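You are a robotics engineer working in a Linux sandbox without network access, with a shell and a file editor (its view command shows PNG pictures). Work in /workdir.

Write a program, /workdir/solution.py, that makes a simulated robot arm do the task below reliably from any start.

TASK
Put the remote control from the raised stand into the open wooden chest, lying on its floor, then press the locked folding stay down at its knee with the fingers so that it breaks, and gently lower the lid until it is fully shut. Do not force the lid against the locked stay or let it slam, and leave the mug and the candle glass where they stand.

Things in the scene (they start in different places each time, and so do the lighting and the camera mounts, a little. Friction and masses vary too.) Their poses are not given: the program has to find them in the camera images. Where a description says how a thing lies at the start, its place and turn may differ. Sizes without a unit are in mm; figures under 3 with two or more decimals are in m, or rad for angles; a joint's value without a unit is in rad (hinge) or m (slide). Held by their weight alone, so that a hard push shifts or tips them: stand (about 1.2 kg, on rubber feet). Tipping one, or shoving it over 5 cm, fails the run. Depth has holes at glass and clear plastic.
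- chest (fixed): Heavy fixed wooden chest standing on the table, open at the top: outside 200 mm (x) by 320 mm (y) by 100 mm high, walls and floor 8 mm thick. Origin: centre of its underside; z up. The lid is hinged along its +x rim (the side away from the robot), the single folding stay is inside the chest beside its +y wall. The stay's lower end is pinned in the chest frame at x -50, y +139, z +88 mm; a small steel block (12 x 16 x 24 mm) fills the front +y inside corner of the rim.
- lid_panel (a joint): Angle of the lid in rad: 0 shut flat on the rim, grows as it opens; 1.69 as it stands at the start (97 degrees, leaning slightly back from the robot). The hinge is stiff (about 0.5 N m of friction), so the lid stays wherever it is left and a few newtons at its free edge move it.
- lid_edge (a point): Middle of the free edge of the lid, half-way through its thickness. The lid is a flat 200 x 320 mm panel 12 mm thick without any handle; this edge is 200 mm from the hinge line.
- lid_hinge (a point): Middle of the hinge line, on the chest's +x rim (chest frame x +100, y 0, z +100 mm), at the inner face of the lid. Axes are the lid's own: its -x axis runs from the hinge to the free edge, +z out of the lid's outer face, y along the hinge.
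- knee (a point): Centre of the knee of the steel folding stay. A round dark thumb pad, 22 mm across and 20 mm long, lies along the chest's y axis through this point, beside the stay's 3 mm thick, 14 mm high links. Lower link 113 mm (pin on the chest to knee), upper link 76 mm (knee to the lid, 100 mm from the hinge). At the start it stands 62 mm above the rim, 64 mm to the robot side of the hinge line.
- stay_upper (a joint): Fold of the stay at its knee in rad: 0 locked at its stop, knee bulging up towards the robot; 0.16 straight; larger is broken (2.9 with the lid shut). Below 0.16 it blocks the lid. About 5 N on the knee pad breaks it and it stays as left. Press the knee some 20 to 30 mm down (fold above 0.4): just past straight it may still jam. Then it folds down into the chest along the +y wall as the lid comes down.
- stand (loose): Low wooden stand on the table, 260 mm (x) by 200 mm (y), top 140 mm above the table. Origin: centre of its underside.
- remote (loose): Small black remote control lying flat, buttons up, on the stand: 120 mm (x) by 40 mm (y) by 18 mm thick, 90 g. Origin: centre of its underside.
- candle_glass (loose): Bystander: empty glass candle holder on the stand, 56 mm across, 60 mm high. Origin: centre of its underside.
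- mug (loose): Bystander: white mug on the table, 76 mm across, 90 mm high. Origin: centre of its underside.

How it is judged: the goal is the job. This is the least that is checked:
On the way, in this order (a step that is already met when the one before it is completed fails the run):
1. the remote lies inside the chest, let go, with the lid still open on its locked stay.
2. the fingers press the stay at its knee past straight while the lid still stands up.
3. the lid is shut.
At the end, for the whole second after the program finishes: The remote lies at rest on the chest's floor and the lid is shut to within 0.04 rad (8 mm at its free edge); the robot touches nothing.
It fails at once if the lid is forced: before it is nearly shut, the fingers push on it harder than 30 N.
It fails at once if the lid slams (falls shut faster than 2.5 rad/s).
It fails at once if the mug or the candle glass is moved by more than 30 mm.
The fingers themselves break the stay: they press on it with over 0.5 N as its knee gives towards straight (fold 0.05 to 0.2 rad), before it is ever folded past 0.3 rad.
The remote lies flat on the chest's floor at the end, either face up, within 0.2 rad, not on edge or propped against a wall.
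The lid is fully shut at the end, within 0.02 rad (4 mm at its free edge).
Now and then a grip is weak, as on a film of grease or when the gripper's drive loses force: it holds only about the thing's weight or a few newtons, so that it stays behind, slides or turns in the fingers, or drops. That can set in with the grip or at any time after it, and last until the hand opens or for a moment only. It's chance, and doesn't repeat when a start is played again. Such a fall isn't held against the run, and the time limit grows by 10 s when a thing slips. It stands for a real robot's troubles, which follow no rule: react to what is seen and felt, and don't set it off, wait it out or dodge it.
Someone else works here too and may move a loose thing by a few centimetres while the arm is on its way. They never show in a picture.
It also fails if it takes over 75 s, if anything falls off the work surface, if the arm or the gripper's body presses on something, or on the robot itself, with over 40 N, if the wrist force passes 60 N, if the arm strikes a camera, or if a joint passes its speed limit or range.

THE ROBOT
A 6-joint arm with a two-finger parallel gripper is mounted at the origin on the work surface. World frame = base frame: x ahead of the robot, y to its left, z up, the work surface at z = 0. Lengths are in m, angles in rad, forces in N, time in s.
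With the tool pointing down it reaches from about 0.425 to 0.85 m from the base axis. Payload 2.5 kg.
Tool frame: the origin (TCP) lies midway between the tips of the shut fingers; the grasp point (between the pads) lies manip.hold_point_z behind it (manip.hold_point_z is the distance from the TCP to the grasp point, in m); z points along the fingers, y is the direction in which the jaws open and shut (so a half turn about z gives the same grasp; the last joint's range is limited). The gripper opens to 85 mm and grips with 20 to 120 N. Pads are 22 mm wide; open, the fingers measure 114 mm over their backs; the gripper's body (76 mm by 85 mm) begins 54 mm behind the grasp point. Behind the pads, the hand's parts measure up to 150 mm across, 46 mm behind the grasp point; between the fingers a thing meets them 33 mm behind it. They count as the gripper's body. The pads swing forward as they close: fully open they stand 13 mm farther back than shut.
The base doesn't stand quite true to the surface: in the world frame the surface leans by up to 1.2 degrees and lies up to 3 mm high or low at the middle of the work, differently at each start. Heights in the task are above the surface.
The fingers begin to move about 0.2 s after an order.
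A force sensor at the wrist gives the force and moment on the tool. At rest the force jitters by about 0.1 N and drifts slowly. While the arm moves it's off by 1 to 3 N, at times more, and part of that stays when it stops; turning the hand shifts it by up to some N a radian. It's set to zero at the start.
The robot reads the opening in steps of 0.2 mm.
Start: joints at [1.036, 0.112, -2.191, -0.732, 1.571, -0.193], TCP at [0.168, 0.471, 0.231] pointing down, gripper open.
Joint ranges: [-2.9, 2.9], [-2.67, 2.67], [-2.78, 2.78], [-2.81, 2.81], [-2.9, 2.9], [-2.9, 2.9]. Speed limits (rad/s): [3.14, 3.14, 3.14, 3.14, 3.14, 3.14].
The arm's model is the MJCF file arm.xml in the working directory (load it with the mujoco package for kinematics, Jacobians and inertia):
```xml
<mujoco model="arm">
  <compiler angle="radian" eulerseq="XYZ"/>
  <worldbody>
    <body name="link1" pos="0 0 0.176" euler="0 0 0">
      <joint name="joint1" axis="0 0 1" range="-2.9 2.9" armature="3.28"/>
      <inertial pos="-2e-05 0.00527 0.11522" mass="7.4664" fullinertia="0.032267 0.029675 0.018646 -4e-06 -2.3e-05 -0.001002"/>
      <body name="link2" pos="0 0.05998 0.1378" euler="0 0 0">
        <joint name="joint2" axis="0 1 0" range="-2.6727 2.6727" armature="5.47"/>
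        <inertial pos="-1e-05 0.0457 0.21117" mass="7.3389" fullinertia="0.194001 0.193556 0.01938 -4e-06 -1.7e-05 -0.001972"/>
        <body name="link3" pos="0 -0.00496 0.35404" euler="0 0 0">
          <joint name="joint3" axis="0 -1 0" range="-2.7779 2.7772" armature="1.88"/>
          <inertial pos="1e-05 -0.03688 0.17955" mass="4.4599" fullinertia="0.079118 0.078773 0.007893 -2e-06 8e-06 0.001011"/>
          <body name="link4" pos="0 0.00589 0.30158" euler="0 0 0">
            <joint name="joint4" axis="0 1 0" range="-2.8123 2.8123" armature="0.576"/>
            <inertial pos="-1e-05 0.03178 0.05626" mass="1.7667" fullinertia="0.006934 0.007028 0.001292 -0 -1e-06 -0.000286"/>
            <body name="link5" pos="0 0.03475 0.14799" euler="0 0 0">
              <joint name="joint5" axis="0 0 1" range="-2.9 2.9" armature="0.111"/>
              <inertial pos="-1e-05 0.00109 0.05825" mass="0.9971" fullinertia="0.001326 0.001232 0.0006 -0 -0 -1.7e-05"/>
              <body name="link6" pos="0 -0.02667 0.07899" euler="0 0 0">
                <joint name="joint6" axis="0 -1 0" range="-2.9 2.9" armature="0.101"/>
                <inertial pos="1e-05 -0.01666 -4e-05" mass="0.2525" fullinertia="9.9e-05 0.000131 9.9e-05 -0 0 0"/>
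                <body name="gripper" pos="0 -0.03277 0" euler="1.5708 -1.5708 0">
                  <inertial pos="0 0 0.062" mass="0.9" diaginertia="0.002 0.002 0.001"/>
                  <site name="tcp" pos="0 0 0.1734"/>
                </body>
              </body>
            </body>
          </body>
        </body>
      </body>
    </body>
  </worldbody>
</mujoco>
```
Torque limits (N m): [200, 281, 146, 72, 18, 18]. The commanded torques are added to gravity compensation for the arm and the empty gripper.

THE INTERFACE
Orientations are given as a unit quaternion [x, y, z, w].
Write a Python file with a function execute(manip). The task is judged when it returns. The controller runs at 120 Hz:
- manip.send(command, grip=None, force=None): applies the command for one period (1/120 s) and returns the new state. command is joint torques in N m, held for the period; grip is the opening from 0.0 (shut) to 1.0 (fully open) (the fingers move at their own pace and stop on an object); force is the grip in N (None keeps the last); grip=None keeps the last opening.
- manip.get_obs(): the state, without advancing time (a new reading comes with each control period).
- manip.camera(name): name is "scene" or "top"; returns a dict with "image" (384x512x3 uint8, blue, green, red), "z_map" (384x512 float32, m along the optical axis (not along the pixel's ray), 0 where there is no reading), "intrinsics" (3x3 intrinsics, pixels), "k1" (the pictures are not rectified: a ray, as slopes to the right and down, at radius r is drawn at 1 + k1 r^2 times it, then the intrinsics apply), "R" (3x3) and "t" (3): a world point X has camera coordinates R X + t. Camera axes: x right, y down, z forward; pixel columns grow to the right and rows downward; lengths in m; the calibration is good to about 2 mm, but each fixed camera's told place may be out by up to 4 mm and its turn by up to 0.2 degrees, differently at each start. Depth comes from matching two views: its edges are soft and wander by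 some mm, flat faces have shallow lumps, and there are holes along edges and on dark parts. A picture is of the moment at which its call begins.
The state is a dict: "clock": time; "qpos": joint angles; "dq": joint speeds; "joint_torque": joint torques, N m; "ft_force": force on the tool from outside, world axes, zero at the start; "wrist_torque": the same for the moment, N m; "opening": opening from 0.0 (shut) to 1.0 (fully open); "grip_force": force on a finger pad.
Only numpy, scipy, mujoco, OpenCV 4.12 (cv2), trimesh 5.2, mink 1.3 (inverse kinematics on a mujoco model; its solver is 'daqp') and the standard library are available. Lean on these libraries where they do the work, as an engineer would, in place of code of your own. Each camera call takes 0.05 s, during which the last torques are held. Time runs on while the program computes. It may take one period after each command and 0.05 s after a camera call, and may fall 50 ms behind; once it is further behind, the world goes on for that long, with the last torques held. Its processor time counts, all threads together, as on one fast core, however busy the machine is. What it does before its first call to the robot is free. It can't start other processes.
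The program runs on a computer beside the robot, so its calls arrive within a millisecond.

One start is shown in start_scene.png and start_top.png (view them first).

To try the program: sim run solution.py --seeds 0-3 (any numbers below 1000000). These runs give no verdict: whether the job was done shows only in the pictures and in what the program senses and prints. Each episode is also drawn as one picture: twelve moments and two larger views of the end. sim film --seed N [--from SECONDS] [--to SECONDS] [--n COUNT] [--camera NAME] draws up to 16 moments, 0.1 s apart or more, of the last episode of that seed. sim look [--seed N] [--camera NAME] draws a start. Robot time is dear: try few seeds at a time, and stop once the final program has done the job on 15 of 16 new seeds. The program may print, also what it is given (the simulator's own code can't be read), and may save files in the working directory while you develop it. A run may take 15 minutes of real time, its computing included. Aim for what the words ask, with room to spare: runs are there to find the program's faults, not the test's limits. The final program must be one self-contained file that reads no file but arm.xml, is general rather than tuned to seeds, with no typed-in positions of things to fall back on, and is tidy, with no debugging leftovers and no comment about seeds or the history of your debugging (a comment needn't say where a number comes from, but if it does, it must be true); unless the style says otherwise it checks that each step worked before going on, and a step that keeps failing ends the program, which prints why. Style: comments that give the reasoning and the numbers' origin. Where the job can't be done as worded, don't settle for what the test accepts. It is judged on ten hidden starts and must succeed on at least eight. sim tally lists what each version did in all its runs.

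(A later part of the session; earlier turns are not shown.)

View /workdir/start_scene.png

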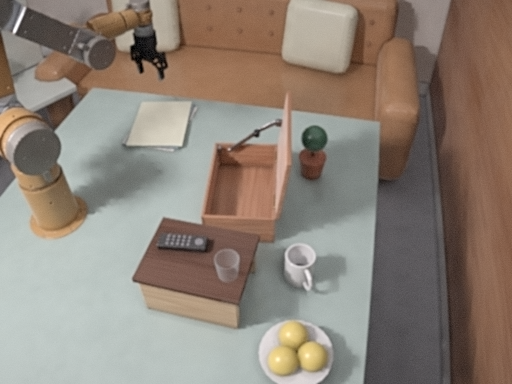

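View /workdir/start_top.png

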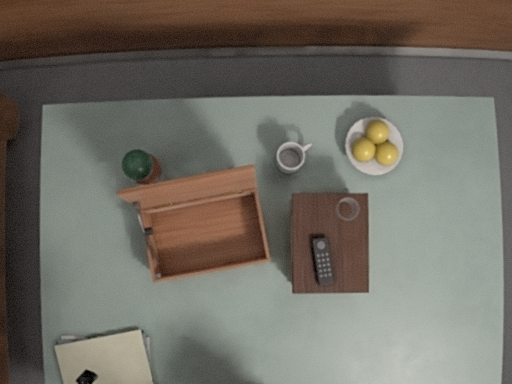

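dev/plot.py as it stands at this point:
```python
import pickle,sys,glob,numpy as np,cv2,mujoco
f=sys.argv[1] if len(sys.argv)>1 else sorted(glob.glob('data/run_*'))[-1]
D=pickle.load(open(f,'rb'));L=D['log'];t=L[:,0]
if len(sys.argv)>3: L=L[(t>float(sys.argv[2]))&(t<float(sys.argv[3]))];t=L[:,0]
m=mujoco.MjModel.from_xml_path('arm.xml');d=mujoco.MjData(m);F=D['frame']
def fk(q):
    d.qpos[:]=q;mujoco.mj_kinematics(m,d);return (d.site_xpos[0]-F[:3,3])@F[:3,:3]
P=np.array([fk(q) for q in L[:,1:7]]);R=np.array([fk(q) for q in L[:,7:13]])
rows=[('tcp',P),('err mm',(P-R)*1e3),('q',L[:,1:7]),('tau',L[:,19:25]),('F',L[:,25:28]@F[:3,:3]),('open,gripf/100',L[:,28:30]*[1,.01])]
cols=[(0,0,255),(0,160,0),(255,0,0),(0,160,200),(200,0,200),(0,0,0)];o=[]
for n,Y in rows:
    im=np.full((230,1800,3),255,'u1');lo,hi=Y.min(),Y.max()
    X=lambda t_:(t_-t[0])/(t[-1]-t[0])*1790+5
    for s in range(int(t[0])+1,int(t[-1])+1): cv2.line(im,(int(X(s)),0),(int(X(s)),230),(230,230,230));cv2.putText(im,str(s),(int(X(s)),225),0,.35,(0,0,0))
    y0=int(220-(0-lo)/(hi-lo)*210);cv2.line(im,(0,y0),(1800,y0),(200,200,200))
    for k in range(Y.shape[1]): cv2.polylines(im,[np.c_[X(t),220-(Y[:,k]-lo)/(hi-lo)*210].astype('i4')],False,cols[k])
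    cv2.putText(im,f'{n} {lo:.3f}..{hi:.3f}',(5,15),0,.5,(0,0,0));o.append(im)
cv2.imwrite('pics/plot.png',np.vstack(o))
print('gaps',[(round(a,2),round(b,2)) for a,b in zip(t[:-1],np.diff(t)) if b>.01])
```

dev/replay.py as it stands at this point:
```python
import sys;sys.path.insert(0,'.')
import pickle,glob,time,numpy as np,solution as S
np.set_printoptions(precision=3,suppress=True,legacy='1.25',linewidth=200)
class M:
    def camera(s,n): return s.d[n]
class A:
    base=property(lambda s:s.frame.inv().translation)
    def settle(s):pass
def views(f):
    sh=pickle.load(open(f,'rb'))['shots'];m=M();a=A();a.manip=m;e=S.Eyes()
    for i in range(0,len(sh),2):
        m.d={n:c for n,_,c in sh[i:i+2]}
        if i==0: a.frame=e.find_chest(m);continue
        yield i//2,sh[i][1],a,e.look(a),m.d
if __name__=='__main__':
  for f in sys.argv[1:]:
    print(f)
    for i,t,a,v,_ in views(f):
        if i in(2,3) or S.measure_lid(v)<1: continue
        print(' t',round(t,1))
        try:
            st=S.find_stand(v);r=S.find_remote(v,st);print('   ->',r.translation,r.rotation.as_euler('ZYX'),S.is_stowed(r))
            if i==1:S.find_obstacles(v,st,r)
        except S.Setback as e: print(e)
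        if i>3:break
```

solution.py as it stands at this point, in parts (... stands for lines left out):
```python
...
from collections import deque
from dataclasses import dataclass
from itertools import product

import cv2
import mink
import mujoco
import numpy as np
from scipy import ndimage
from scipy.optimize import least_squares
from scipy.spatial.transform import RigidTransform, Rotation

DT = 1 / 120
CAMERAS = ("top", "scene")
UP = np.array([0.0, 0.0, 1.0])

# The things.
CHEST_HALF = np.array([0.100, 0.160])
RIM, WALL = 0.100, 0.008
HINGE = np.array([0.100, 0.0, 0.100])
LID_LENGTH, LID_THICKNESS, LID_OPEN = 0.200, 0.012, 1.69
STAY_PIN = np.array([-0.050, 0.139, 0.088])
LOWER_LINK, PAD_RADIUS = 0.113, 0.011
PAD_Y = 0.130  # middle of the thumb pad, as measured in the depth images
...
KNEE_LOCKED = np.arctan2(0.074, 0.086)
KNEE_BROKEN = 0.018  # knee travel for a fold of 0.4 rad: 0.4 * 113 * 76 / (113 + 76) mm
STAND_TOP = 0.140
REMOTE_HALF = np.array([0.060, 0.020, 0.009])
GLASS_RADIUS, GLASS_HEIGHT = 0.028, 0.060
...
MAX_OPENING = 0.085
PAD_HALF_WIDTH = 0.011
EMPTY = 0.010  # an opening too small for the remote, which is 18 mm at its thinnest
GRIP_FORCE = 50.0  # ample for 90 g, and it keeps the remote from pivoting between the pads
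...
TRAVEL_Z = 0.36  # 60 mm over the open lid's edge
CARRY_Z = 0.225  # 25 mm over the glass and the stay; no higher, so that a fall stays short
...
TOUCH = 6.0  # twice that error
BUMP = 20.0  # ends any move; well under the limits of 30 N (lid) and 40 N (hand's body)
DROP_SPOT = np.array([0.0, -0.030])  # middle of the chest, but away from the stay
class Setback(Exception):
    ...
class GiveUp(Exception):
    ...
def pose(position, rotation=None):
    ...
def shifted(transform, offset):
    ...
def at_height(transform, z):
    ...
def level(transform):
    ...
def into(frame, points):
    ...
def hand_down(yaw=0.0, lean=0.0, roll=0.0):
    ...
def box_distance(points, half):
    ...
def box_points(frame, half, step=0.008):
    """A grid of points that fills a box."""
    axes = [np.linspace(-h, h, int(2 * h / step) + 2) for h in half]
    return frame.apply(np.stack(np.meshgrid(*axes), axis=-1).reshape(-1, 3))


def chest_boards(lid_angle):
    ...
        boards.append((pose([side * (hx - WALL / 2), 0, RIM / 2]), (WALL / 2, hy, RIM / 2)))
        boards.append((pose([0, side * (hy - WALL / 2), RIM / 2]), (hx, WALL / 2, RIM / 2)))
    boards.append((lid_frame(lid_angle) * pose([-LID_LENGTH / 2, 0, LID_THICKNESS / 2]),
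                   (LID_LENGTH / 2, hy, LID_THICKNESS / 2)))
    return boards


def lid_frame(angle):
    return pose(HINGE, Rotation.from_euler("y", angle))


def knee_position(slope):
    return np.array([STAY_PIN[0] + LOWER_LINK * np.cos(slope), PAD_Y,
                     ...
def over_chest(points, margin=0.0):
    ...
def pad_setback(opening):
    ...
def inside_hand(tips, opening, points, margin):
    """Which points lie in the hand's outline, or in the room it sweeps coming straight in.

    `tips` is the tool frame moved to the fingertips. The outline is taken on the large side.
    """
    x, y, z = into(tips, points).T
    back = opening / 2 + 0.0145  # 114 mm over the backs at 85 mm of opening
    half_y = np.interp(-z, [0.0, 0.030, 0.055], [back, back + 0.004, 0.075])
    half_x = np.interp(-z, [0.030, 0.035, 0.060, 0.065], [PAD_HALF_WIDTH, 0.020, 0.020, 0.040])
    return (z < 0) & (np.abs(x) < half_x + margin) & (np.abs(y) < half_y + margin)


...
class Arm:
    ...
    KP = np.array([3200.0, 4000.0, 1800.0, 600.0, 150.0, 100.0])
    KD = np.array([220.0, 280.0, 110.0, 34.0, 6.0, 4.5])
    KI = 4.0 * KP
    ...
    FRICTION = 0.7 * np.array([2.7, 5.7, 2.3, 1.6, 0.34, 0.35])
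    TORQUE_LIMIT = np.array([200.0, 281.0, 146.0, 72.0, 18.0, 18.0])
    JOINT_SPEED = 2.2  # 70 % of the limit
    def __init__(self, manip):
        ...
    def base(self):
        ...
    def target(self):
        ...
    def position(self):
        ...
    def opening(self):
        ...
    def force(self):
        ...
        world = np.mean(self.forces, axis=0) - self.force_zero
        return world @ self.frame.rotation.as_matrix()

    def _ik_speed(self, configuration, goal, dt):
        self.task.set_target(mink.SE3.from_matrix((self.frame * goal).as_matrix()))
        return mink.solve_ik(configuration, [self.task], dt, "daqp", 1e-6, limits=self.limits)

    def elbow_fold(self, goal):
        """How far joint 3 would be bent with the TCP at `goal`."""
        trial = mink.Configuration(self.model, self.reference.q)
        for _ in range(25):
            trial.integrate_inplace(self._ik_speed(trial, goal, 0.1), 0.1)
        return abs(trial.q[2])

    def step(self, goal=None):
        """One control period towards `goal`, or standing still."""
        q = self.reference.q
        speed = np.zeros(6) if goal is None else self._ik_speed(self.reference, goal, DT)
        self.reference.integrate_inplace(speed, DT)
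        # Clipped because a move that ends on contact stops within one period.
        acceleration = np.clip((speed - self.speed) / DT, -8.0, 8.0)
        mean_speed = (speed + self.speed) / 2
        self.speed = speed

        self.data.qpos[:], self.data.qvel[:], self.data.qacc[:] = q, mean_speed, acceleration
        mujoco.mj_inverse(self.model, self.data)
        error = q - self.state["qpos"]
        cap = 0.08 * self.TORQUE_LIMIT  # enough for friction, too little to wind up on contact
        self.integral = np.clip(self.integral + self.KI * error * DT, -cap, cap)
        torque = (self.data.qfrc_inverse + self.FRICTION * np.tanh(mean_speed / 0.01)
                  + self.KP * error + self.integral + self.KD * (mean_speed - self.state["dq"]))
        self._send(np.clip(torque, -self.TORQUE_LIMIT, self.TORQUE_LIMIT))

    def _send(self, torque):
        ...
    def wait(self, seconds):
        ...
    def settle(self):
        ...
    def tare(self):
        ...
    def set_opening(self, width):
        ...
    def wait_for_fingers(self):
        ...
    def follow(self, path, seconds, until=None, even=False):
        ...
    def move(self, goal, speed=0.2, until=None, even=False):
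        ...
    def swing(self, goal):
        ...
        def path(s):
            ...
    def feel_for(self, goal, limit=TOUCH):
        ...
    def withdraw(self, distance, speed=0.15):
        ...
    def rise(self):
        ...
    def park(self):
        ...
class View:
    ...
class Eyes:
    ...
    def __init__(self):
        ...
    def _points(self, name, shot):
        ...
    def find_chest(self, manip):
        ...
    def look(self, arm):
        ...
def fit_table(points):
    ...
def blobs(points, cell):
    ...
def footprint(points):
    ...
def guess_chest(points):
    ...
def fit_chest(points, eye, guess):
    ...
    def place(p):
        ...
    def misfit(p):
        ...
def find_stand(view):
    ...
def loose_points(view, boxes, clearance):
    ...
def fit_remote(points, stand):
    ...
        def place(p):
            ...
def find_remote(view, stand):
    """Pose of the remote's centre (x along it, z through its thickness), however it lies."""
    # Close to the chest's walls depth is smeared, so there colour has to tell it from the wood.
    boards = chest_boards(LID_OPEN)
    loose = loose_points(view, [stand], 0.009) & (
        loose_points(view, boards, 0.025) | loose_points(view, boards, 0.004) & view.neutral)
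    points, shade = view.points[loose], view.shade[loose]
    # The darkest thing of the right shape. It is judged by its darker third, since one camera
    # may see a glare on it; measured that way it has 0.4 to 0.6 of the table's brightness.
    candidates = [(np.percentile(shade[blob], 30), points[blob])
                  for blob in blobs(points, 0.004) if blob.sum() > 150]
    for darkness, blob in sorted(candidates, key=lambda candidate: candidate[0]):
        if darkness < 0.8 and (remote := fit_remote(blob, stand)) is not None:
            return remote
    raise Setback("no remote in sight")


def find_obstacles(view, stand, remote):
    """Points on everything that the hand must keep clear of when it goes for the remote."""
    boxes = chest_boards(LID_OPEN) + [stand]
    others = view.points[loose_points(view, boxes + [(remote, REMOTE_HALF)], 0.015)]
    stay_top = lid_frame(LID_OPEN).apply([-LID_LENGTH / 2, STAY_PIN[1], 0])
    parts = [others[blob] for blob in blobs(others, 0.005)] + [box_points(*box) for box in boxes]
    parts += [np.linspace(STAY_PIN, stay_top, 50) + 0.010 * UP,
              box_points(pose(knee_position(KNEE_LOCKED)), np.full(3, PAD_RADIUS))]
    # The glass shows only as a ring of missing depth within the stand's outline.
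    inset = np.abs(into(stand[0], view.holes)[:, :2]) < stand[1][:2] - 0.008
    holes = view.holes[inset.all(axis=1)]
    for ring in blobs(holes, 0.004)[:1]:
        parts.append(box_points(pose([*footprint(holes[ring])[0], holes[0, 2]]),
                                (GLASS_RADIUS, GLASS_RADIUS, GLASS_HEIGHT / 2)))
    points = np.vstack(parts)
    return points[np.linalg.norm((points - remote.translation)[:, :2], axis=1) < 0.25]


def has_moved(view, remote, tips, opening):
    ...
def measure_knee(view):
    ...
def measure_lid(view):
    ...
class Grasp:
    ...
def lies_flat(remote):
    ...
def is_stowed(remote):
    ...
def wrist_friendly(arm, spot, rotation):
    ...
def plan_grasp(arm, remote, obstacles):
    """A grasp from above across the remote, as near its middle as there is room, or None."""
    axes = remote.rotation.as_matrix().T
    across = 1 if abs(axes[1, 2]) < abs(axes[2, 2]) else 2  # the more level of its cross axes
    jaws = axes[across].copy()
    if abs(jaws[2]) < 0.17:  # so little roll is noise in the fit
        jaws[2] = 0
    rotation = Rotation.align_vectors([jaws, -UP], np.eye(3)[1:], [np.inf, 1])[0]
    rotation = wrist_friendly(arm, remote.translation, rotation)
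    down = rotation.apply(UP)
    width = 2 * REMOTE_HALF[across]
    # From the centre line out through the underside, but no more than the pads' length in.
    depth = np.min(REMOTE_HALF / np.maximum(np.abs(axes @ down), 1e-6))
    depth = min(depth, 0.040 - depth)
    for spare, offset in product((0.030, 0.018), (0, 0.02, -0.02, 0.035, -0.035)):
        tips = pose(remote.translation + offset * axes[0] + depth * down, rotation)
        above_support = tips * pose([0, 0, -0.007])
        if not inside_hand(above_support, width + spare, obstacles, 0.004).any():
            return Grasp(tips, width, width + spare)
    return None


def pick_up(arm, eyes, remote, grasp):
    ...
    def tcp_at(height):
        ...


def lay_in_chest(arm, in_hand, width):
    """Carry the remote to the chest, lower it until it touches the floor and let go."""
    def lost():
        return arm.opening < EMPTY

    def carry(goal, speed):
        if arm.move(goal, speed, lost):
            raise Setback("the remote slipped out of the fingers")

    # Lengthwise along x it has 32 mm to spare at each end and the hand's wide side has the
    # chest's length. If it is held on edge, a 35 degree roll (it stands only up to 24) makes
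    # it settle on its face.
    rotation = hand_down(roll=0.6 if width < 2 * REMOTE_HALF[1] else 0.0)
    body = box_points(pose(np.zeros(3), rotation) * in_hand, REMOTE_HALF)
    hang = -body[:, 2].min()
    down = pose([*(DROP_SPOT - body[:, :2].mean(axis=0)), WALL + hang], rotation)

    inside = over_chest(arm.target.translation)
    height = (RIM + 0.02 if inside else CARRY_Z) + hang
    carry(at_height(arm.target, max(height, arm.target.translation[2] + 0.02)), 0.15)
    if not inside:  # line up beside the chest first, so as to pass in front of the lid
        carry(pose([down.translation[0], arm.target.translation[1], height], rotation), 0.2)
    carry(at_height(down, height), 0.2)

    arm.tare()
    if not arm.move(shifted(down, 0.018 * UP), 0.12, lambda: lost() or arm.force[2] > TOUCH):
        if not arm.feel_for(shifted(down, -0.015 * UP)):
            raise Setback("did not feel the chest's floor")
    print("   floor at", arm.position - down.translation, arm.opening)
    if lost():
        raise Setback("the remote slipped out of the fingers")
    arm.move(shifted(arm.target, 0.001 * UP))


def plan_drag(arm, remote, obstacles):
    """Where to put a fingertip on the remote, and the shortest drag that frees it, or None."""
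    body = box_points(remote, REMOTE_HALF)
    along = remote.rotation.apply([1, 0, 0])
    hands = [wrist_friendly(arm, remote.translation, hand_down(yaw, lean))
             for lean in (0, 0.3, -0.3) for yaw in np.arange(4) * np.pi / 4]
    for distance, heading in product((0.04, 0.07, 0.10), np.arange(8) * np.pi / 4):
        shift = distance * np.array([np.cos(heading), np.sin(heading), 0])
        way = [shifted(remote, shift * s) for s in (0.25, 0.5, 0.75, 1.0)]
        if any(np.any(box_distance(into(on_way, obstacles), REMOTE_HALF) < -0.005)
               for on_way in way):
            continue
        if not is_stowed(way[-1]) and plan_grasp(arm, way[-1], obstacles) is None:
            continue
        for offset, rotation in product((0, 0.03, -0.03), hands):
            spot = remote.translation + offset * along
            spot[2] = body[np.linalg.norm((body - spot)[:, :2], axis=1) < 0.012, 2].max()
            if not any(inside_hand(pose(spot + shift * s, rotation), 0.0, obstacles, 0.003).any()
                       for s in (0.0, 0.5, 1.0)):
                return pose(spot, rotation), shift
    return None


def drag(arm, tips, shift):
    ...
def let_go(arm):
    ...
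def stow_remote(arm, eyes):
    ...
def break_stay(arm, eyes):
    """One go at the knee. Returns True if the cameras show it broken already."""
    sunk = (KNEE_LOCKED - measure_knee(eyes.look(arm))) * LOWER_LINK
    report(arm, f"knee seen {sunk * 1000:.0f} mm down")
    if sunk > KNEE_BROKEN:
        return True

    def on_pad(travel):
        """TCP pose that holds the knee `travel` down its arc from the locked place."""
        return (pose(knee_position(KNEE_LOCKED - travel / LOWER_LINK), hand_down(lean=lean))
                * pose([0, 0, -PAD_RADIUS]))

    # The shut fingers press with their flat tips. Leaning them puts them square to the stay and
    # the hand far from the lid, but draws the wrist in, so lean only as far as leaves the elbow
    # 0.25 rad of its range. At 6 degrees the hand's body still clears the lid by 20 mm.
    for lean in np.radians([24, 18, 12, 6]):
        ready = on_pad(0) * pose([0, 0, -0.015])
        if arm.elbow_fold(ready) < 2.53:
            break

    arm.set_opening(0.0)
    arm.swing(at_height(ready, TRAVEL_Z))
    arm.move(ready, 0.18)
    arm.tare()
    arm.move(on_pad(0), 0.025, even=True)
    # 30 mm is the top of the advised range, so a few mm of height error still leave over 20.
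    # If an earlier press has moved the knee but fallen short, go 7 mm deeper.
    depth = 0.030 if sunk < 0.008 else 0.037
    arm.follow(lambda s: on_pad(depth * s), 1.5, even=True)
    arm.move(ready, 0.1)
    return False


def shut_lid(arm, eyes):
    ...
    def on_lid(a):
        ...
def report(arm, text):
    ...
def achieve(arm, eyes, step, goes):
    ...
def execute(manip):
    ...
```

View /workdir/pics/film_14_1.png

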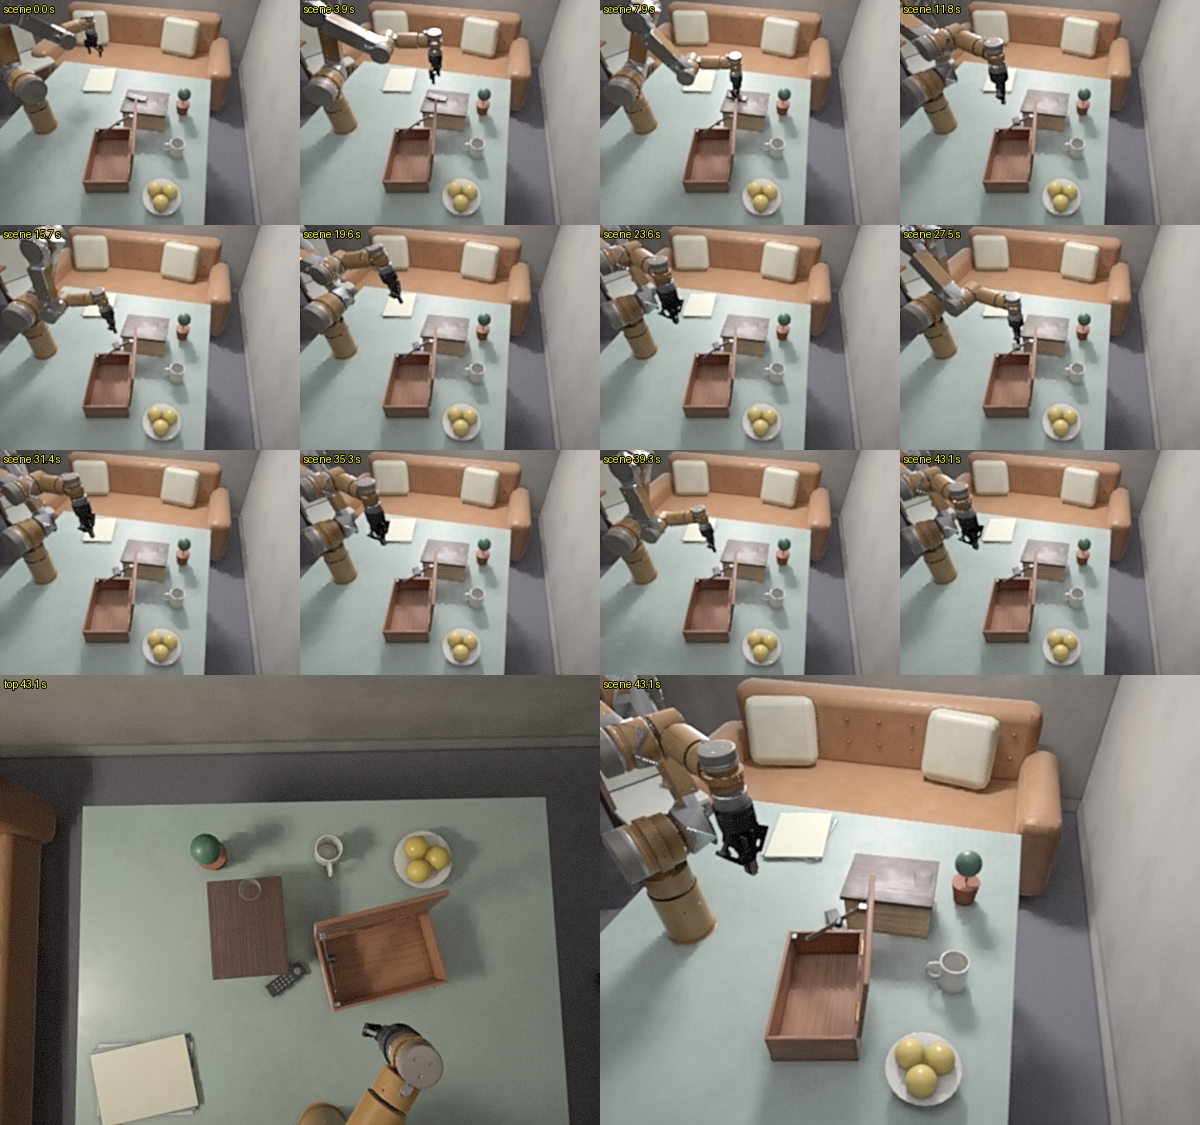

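```bash
cd /workdir; python dev/plot.py; cat > dev/hand.py <<'E'
import sys;sys.path.insert(0,'.')
import pickle,glob,numpy as np,solution as S,mujoco,cv2
m=mujoco.MjModel.from_xml_path('arm.xml');d=mujoco.MjData(m);e=S.Eyes()
im=np.full((600,1600,3),255,'u1')
for f in sorted(glob.glob('data/run_*')):
    D=pickle.load(open(f,'rb'));L=D['log']
    for n,t,c in D['shots'][4:]:
        r=L[np.searchsorted(L[:,0],t)];d.qpos[:]=r[1:7];mujoco.mj_kinematics(m,d)
        p,g=e._points(n,c);W=(p[g]-c['t'])@c['R'];T=(W-d.site_xpos[0])@d.site_xmat[0].reshape(3,3)
        T=T[(abs(T[:,0])<.07)&(abs(T[:,1])<.1)&(T[:,2]<.005)&(T[:,2]>-.26)]
        if r[28]>.05 and (r[28]<.8 or n=='top'):continue
        k=0 if r[28]<.05 else 800
        if k: T=T[T[:,2]<-.025]
        for q in T:
            im[int(560+q[2]*2000),int(k+200+q[0]*2000)]=0;im[int(560+q[2]*2000),min(1599,int(k+600+q[1]*2000))]=0
for k in range(0,1600,20): im[:,k]=np.minimum(im[:,k],(200,200,255) if k%100==0 else 235)
for k in range(0,600,20): im[k]=np.minimum(im[k],(200,200,255) if (560-k)%100==0 else 235)
cv2.imwrite('pics/d.png',im)
E
python dev/hand.py
```

View /workdir/pics/plot.png

View /workdir/pics/d.png

```text
gaps [(np.float64(0.26), np.float64(0.21)), (np.float64(0.72), np.float64(0.22)), (np.float64(4.74), np.float64(0.11)), (np.float64(6.13), np.float64(0.11)), (np.float64(13.07), np.float64(0.26)), (np.float64(18.54), np.float64(0.26)), (np.float64(24.04), np.float64(0.23)), (np.float64(30.57), np.float64(0.29)), (np.float64(36.08), np.float64(0.3))]
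```

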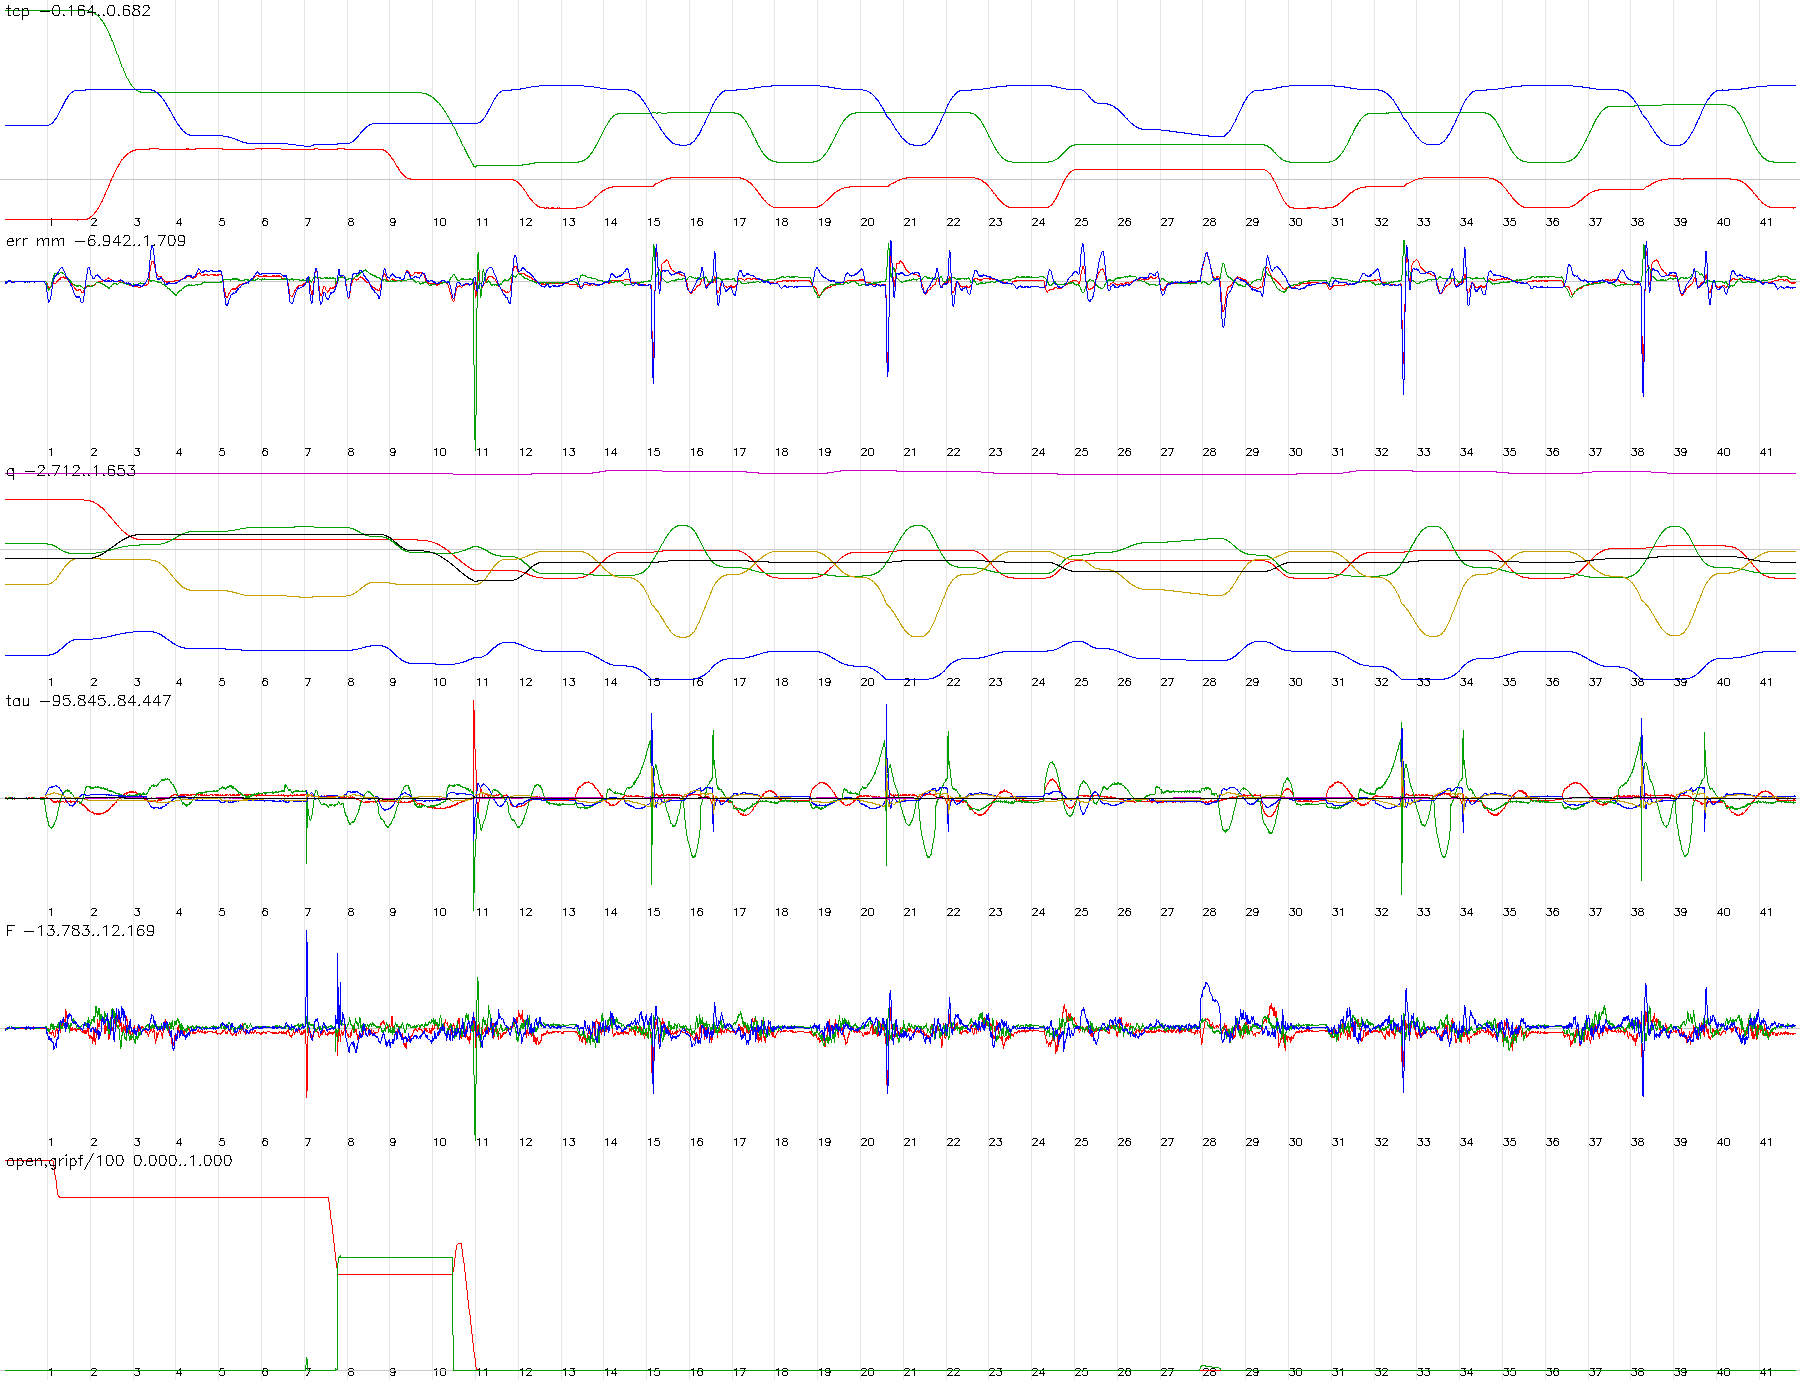

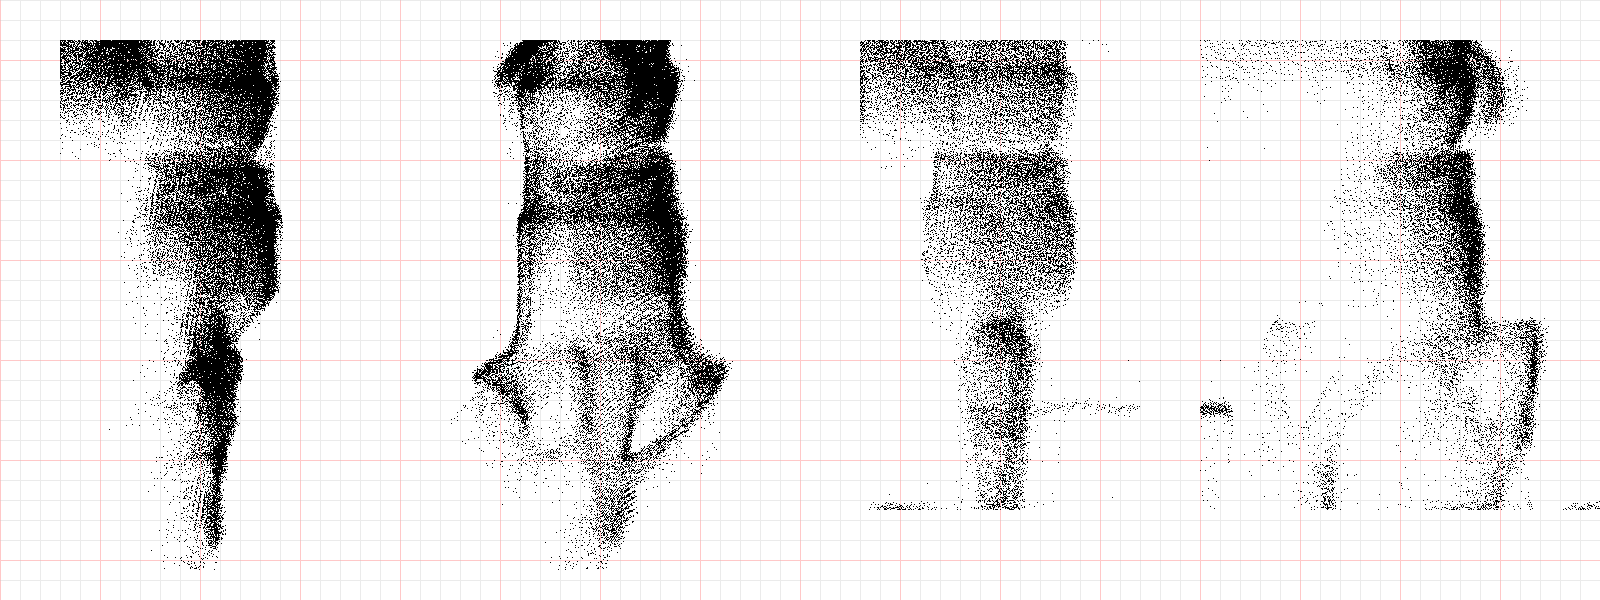

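```bash
cd /workdir; python - <<'E'
s=open('solution.py').read()
def rep(a,b):
    global s
    assert s.count(a)==1,(s.count(a),a)
    s=s.replace(a,b)
a=s.index("    def elbow_fold");b=s.index("        self.reference.integrate_inplace(speed, DT)")
s=s[:a]+'''    def can_reach(self, goal, obstacles=None, room=0.16):
        """Whether the arm can come down to `goal` from above, its forearm clear of obstacles.

        On the way joint 4 passes the shoulder, `room` in front of it at least. By arm.xml the
        elbow's range ends at 0.13 m.
        """
        trial = mink.Configuration(self.model, self.reference.q)
        for _ in range(20):
            trial.integrate_inplace(self._ik_speed(trial, goal, 0.1), 0.1)
        joint4, joint6 = (trial.data.body(name).xpos for name in ("link4", "link6"))
        ahead = joint4[0] * np.cos(trial.q[0]) + joint4[1] * np.sin(trial.q[0])
        if np.linalg.norm(self.task.compute_error(trial)) > 0.002 or ahead < room:
            return False
        if obstacles is None:
            return True
        forearm = into(self.frame, np.linspace(joint4, joint6, 8))
        # The forearm is about 45 mm in radius in the depth images.
        return cdist(forearm, obstacles).min() > 0.055

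    def step(self, goal=None):
        """One control period towards `goal`, or standing still."""
        self._track(np.zeros(6) if goal is None else self._ik_speed(self.reference, goal, DT))

    def brake(self):
        """Run out a move that was ended early, in 0.1 s."""
        for speed in np.linspace(self.speed, 0, 12):
            self._track(speed)

    def _track(self, speed):
        q = self.reference.q
'''+s[b:]
rep("from scipy.spatial.transform","from scipy.spatial.distance import cdist\nfrom scipy.spatial.transform")
rep("        if arm.elbow_fold(ready) < 2.53:","        if arm.can_reach(ready, room=0.20):")
rep("""so lean only as far as leaves the elbow
    # 0.25 rad of its range. At""","""so lean only as far as leaves the elbow
    # ample room. At""")
rep('''def lid_frame(angle):''','''def stay_box():
    """A box round the locked stay and its pad, as (pose, half sizes)."""
    top = lid_frame(LID_OPEN).apply([-LID_LENGTH / 2, STAY_PIN[1], 0])
    run, _, rise = top - STAY_PIN
    middle = (STAY_PIN + top) / 2 + [0, -0.008, 0.004]  # pad inside the links, knee above them
    return (pose(middle, Rotation.from_euler("y", -np.arctan2(rise, run))),
            (np.hypot(run, rise) / 2, 0.012, 0.015))


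def lid_frame(angle):''')
rep("loose = loose_points(view, [stand], 0.009) & (","loose = loose_points(view, [stand, stay_box()], 0.009) & (")
rep("blob.sum() > 150]","blob.sum() > 250]")
rep("boxes = chest_boards(LID_OPEN) + [stand]","boxes = chest_boards(LID_OPEN) + [stay_box(), stand]")
rep("""    stay_top = lid_frame(LID_OPEN).apply([-LID_LENGTH / 2, STAY_PIN[1], 0])
""","")
rep("""    parts += [np.linspace(STAY_PIN, stay_top, 50) + 0.010 * UP,
              box_points(pose(knee_position(KNEE_LOCKED)), np.full(3, PAD_RADIUS))]
""","")
rep("""    points = np.vstack(parts)
    return points[np.linalg.norm((points - remote.translation)[:, :2], axis=1) < 0.25]""","""    points = np.vstack(parts)
    return points[np.linalg.norm((points - remote.translation)[:, :2], axis=1) < 0.30]""")
rep('''    """A grid of points that fills a box."""
    axes = [np.linspace(-h, h, int(2 * h / step) + 2) for h in half]
    return frame.apply(np.stack(np.meshgrid(*axes), axis=-1).reshape(-1, 3))''','''    """A grid of points on a box's surface."""
    axes = [np.linspace(-h, h, int(2 * h / step) + 2) for h in half]
    grid = np.stack(np.meshgrid(*axes), axis=-1).reshape(-1, 3)
    return frame.apply(grid[box_distance(grid, half) > -1e-6])''')
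rep("""    half_y = np.interp(-z, [0.0, 0.030, 0.055], [back, back + 0.004, 0.075])
""","""    widest = 0.075 if opening > 0 else 0.065  # shut, 125 mm across in the depth images
    half_y = np.interp(-z, [0.0, 0.030, 0.060], [back, back + 0.004, widest])
""")
rep("""        if not inside_hand(above_support, width + spare, obstacles, 0.004).any():
""","""        if (not inside_hand(above_support, width + spare, obstacles, 0.004).any()
                and arm.can_reach(tips, obstacles)):
""")
rep("""    hands = [wrist_friendly(arm, remote.translation, hand_down(yaw, lean))
             for lean in (0, 0.3, -0.3) for yaw in np.arange(4) * np.pi / 4]
""","""    touches = []
    for (lean, roll), yaw, offset in product(((0, 0), (0.3, 0), (-0.3, 0), (0, 0.3), (0, -0.3)),
                                             np.arange(6) * np.pi / 6, (0, 0.04, -0.04)):
        spot = remote.translation + offset * along
        spot[2] = body[np.linalg.norm((body - spot)[:, :2], axis=1) < 0.012, 2].max()
        tips = pose(spot, wrist_friendly(arm, spot, hand_down(yaw, lean, roll)))
        if (not inside_hand(tips, 0.0, obstacles, 0.003).any()
                and arm.can_reach(tips * pose([0, 0, -0.12])) and arm.can_reach(tips, obstacles)):
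            touches.append(tips)
        if len(touches) == 8:  # choice enough, and the clock is running
            break

""")
rep("""        for offset, rotation in product((0, 0.03, -0.03), hands):
            spot = remote.translation + offset * along
            spot[2] = body[np.linalg.norm((body - spot)[:, :2], axis=1) < 0.012, 2].max()
            if not any(inside_hand(pose(spot + shift * s, rotation), 0.0, obstacles, 0.003).any()
                       for s in (0.0, 0.5, 1.0)):
                return pose(spot, rotation), shift
""","""        for tips in touches:
            if (not any(inside_hand(shifted(tips, shift * s), 0.0, obstacles, 0.003).any()
                        for s in (0.5, 1.0)) and arm.can_reach(shifted(tips, shift), obstacles)):
                return tips, shift
""")
rep("np.arange(8) * np.pi / 4):\n        shift","np.arange(12) * np.pi / 6):\n        shift")
rep("""        if arm.move(goal, speed, lost):
            raise Setback("the remote slipped out of the fingers")
""","""        arm.move(goal, speed, lambda: lost() or (touching is not None and touching()))
        if lost():
            arm.brake()
            raise Setback("the remote slipped out of the fingers")
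""")
rep("def carry(goal, speed):","def carry(goal, speed, touching=None):")
rep("""    if not arm.move(shifted(down, 0.018 * UP), 0.12, lambda: lost() or arm.force[2] > TOUCH):
        if not arm.feel_for(shifted(down, -0.015 * UP)):
            raise Setback("did not feel the chest's floor")
    print("   floor at", arm.position - down.translation, arm.opening)
    if lost():
        raise Setback("the remote slipped out of the fingers")
""","""    # Should it have turned in the fingers, one end touches early; let go there, it settles flat.
    carry(shifted(down, 0.018 * UP), 0.12, lambda: arm.force[2] > TOUCH)
    if arm.force[2] <= TOUCH and not arm.feel_for(shifted(down, -0.015 * UP)):
        raise Setback("did not feel the chest's floor")
    print("   floor at", arm.position - down.translation, arm.opening)
""")
open('solution.py','w').write(s)
E
cat > dev/plan.py <<'E'
import sys;sys.path.insert(0,'.');sys.path.insert(0,'dev')
from replay import *
class Fake:
    def get_obs(s): return dict(qpos=np.array([-.59,-.5,-2.11,-.04,1.57,-.26]))
for i,t,a,v,_ in views(sys.argv[1]):
    if i<4: continue
    arm=S.Arm(Fake());arm.frame=a.frame
    try: st=S.find_stand(v);r=S.find_remote(v,st)
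    except S.Setback as e: print(t,e);continue
    ob=S.find_obstacles(v,st,r);t0=time.time();g=S.plan_grasp(arm,r,ob);d=None if g else S.plan_drag(arm,r,ob)
    print(round(t,1),r.translation,r.rotation.as_euler('ZYX'),len(ob),g and g.tips.translation,d and (d[0].translation,d[0].rotation.as_euler('ZYX'),d[1]),time.time()-t0)
E
OMP_NUM_THREADS=1 python dev/plan.py data/run_1799216965896.pkl
```

```text
   fit [(0.0028, 0.0022), (0.0028, 0.0023)] 601 [0.12  0.042 0.018]
13.1 [0.007 0.267 0.01 ] [ 2.01   0.076 -0.081] 7836 None None 1.2433135509490967
   fit [(0.0031, 0.0022), (0.003, 0.0023)] 592 [0.119 0.042 0.019]
18.5 [0.006 0.267 0.009] [2.005 0.055 3.029] 7908 None None 1.2554421424865723
   fit [(0.0029, 0.0023), (0.0029, 0.0023)] 606 [0.119 0.043 0.018]
24.0 [0.005 0.268 0.009] [ 1.993  0.071 -0.057] 7861 None None 1.4644439220428467
   fit [(0.003, 0.0024), (0.003, 0.0024)] 662 [0.121 0.048 0.017]
30.6 [0.006 0.267 0.01 ] [1.954 0.05  3.001] 7907 None None 1.2608692646026611
   fit [(0.0028, 0.0022), (0.0028, 0.0022)] 615 [0.119 0.044 0.016]
36.1 [0.007 0.268 0.009] [2.004 0.029 3.119] 7830 None None 1.176555871963501
```

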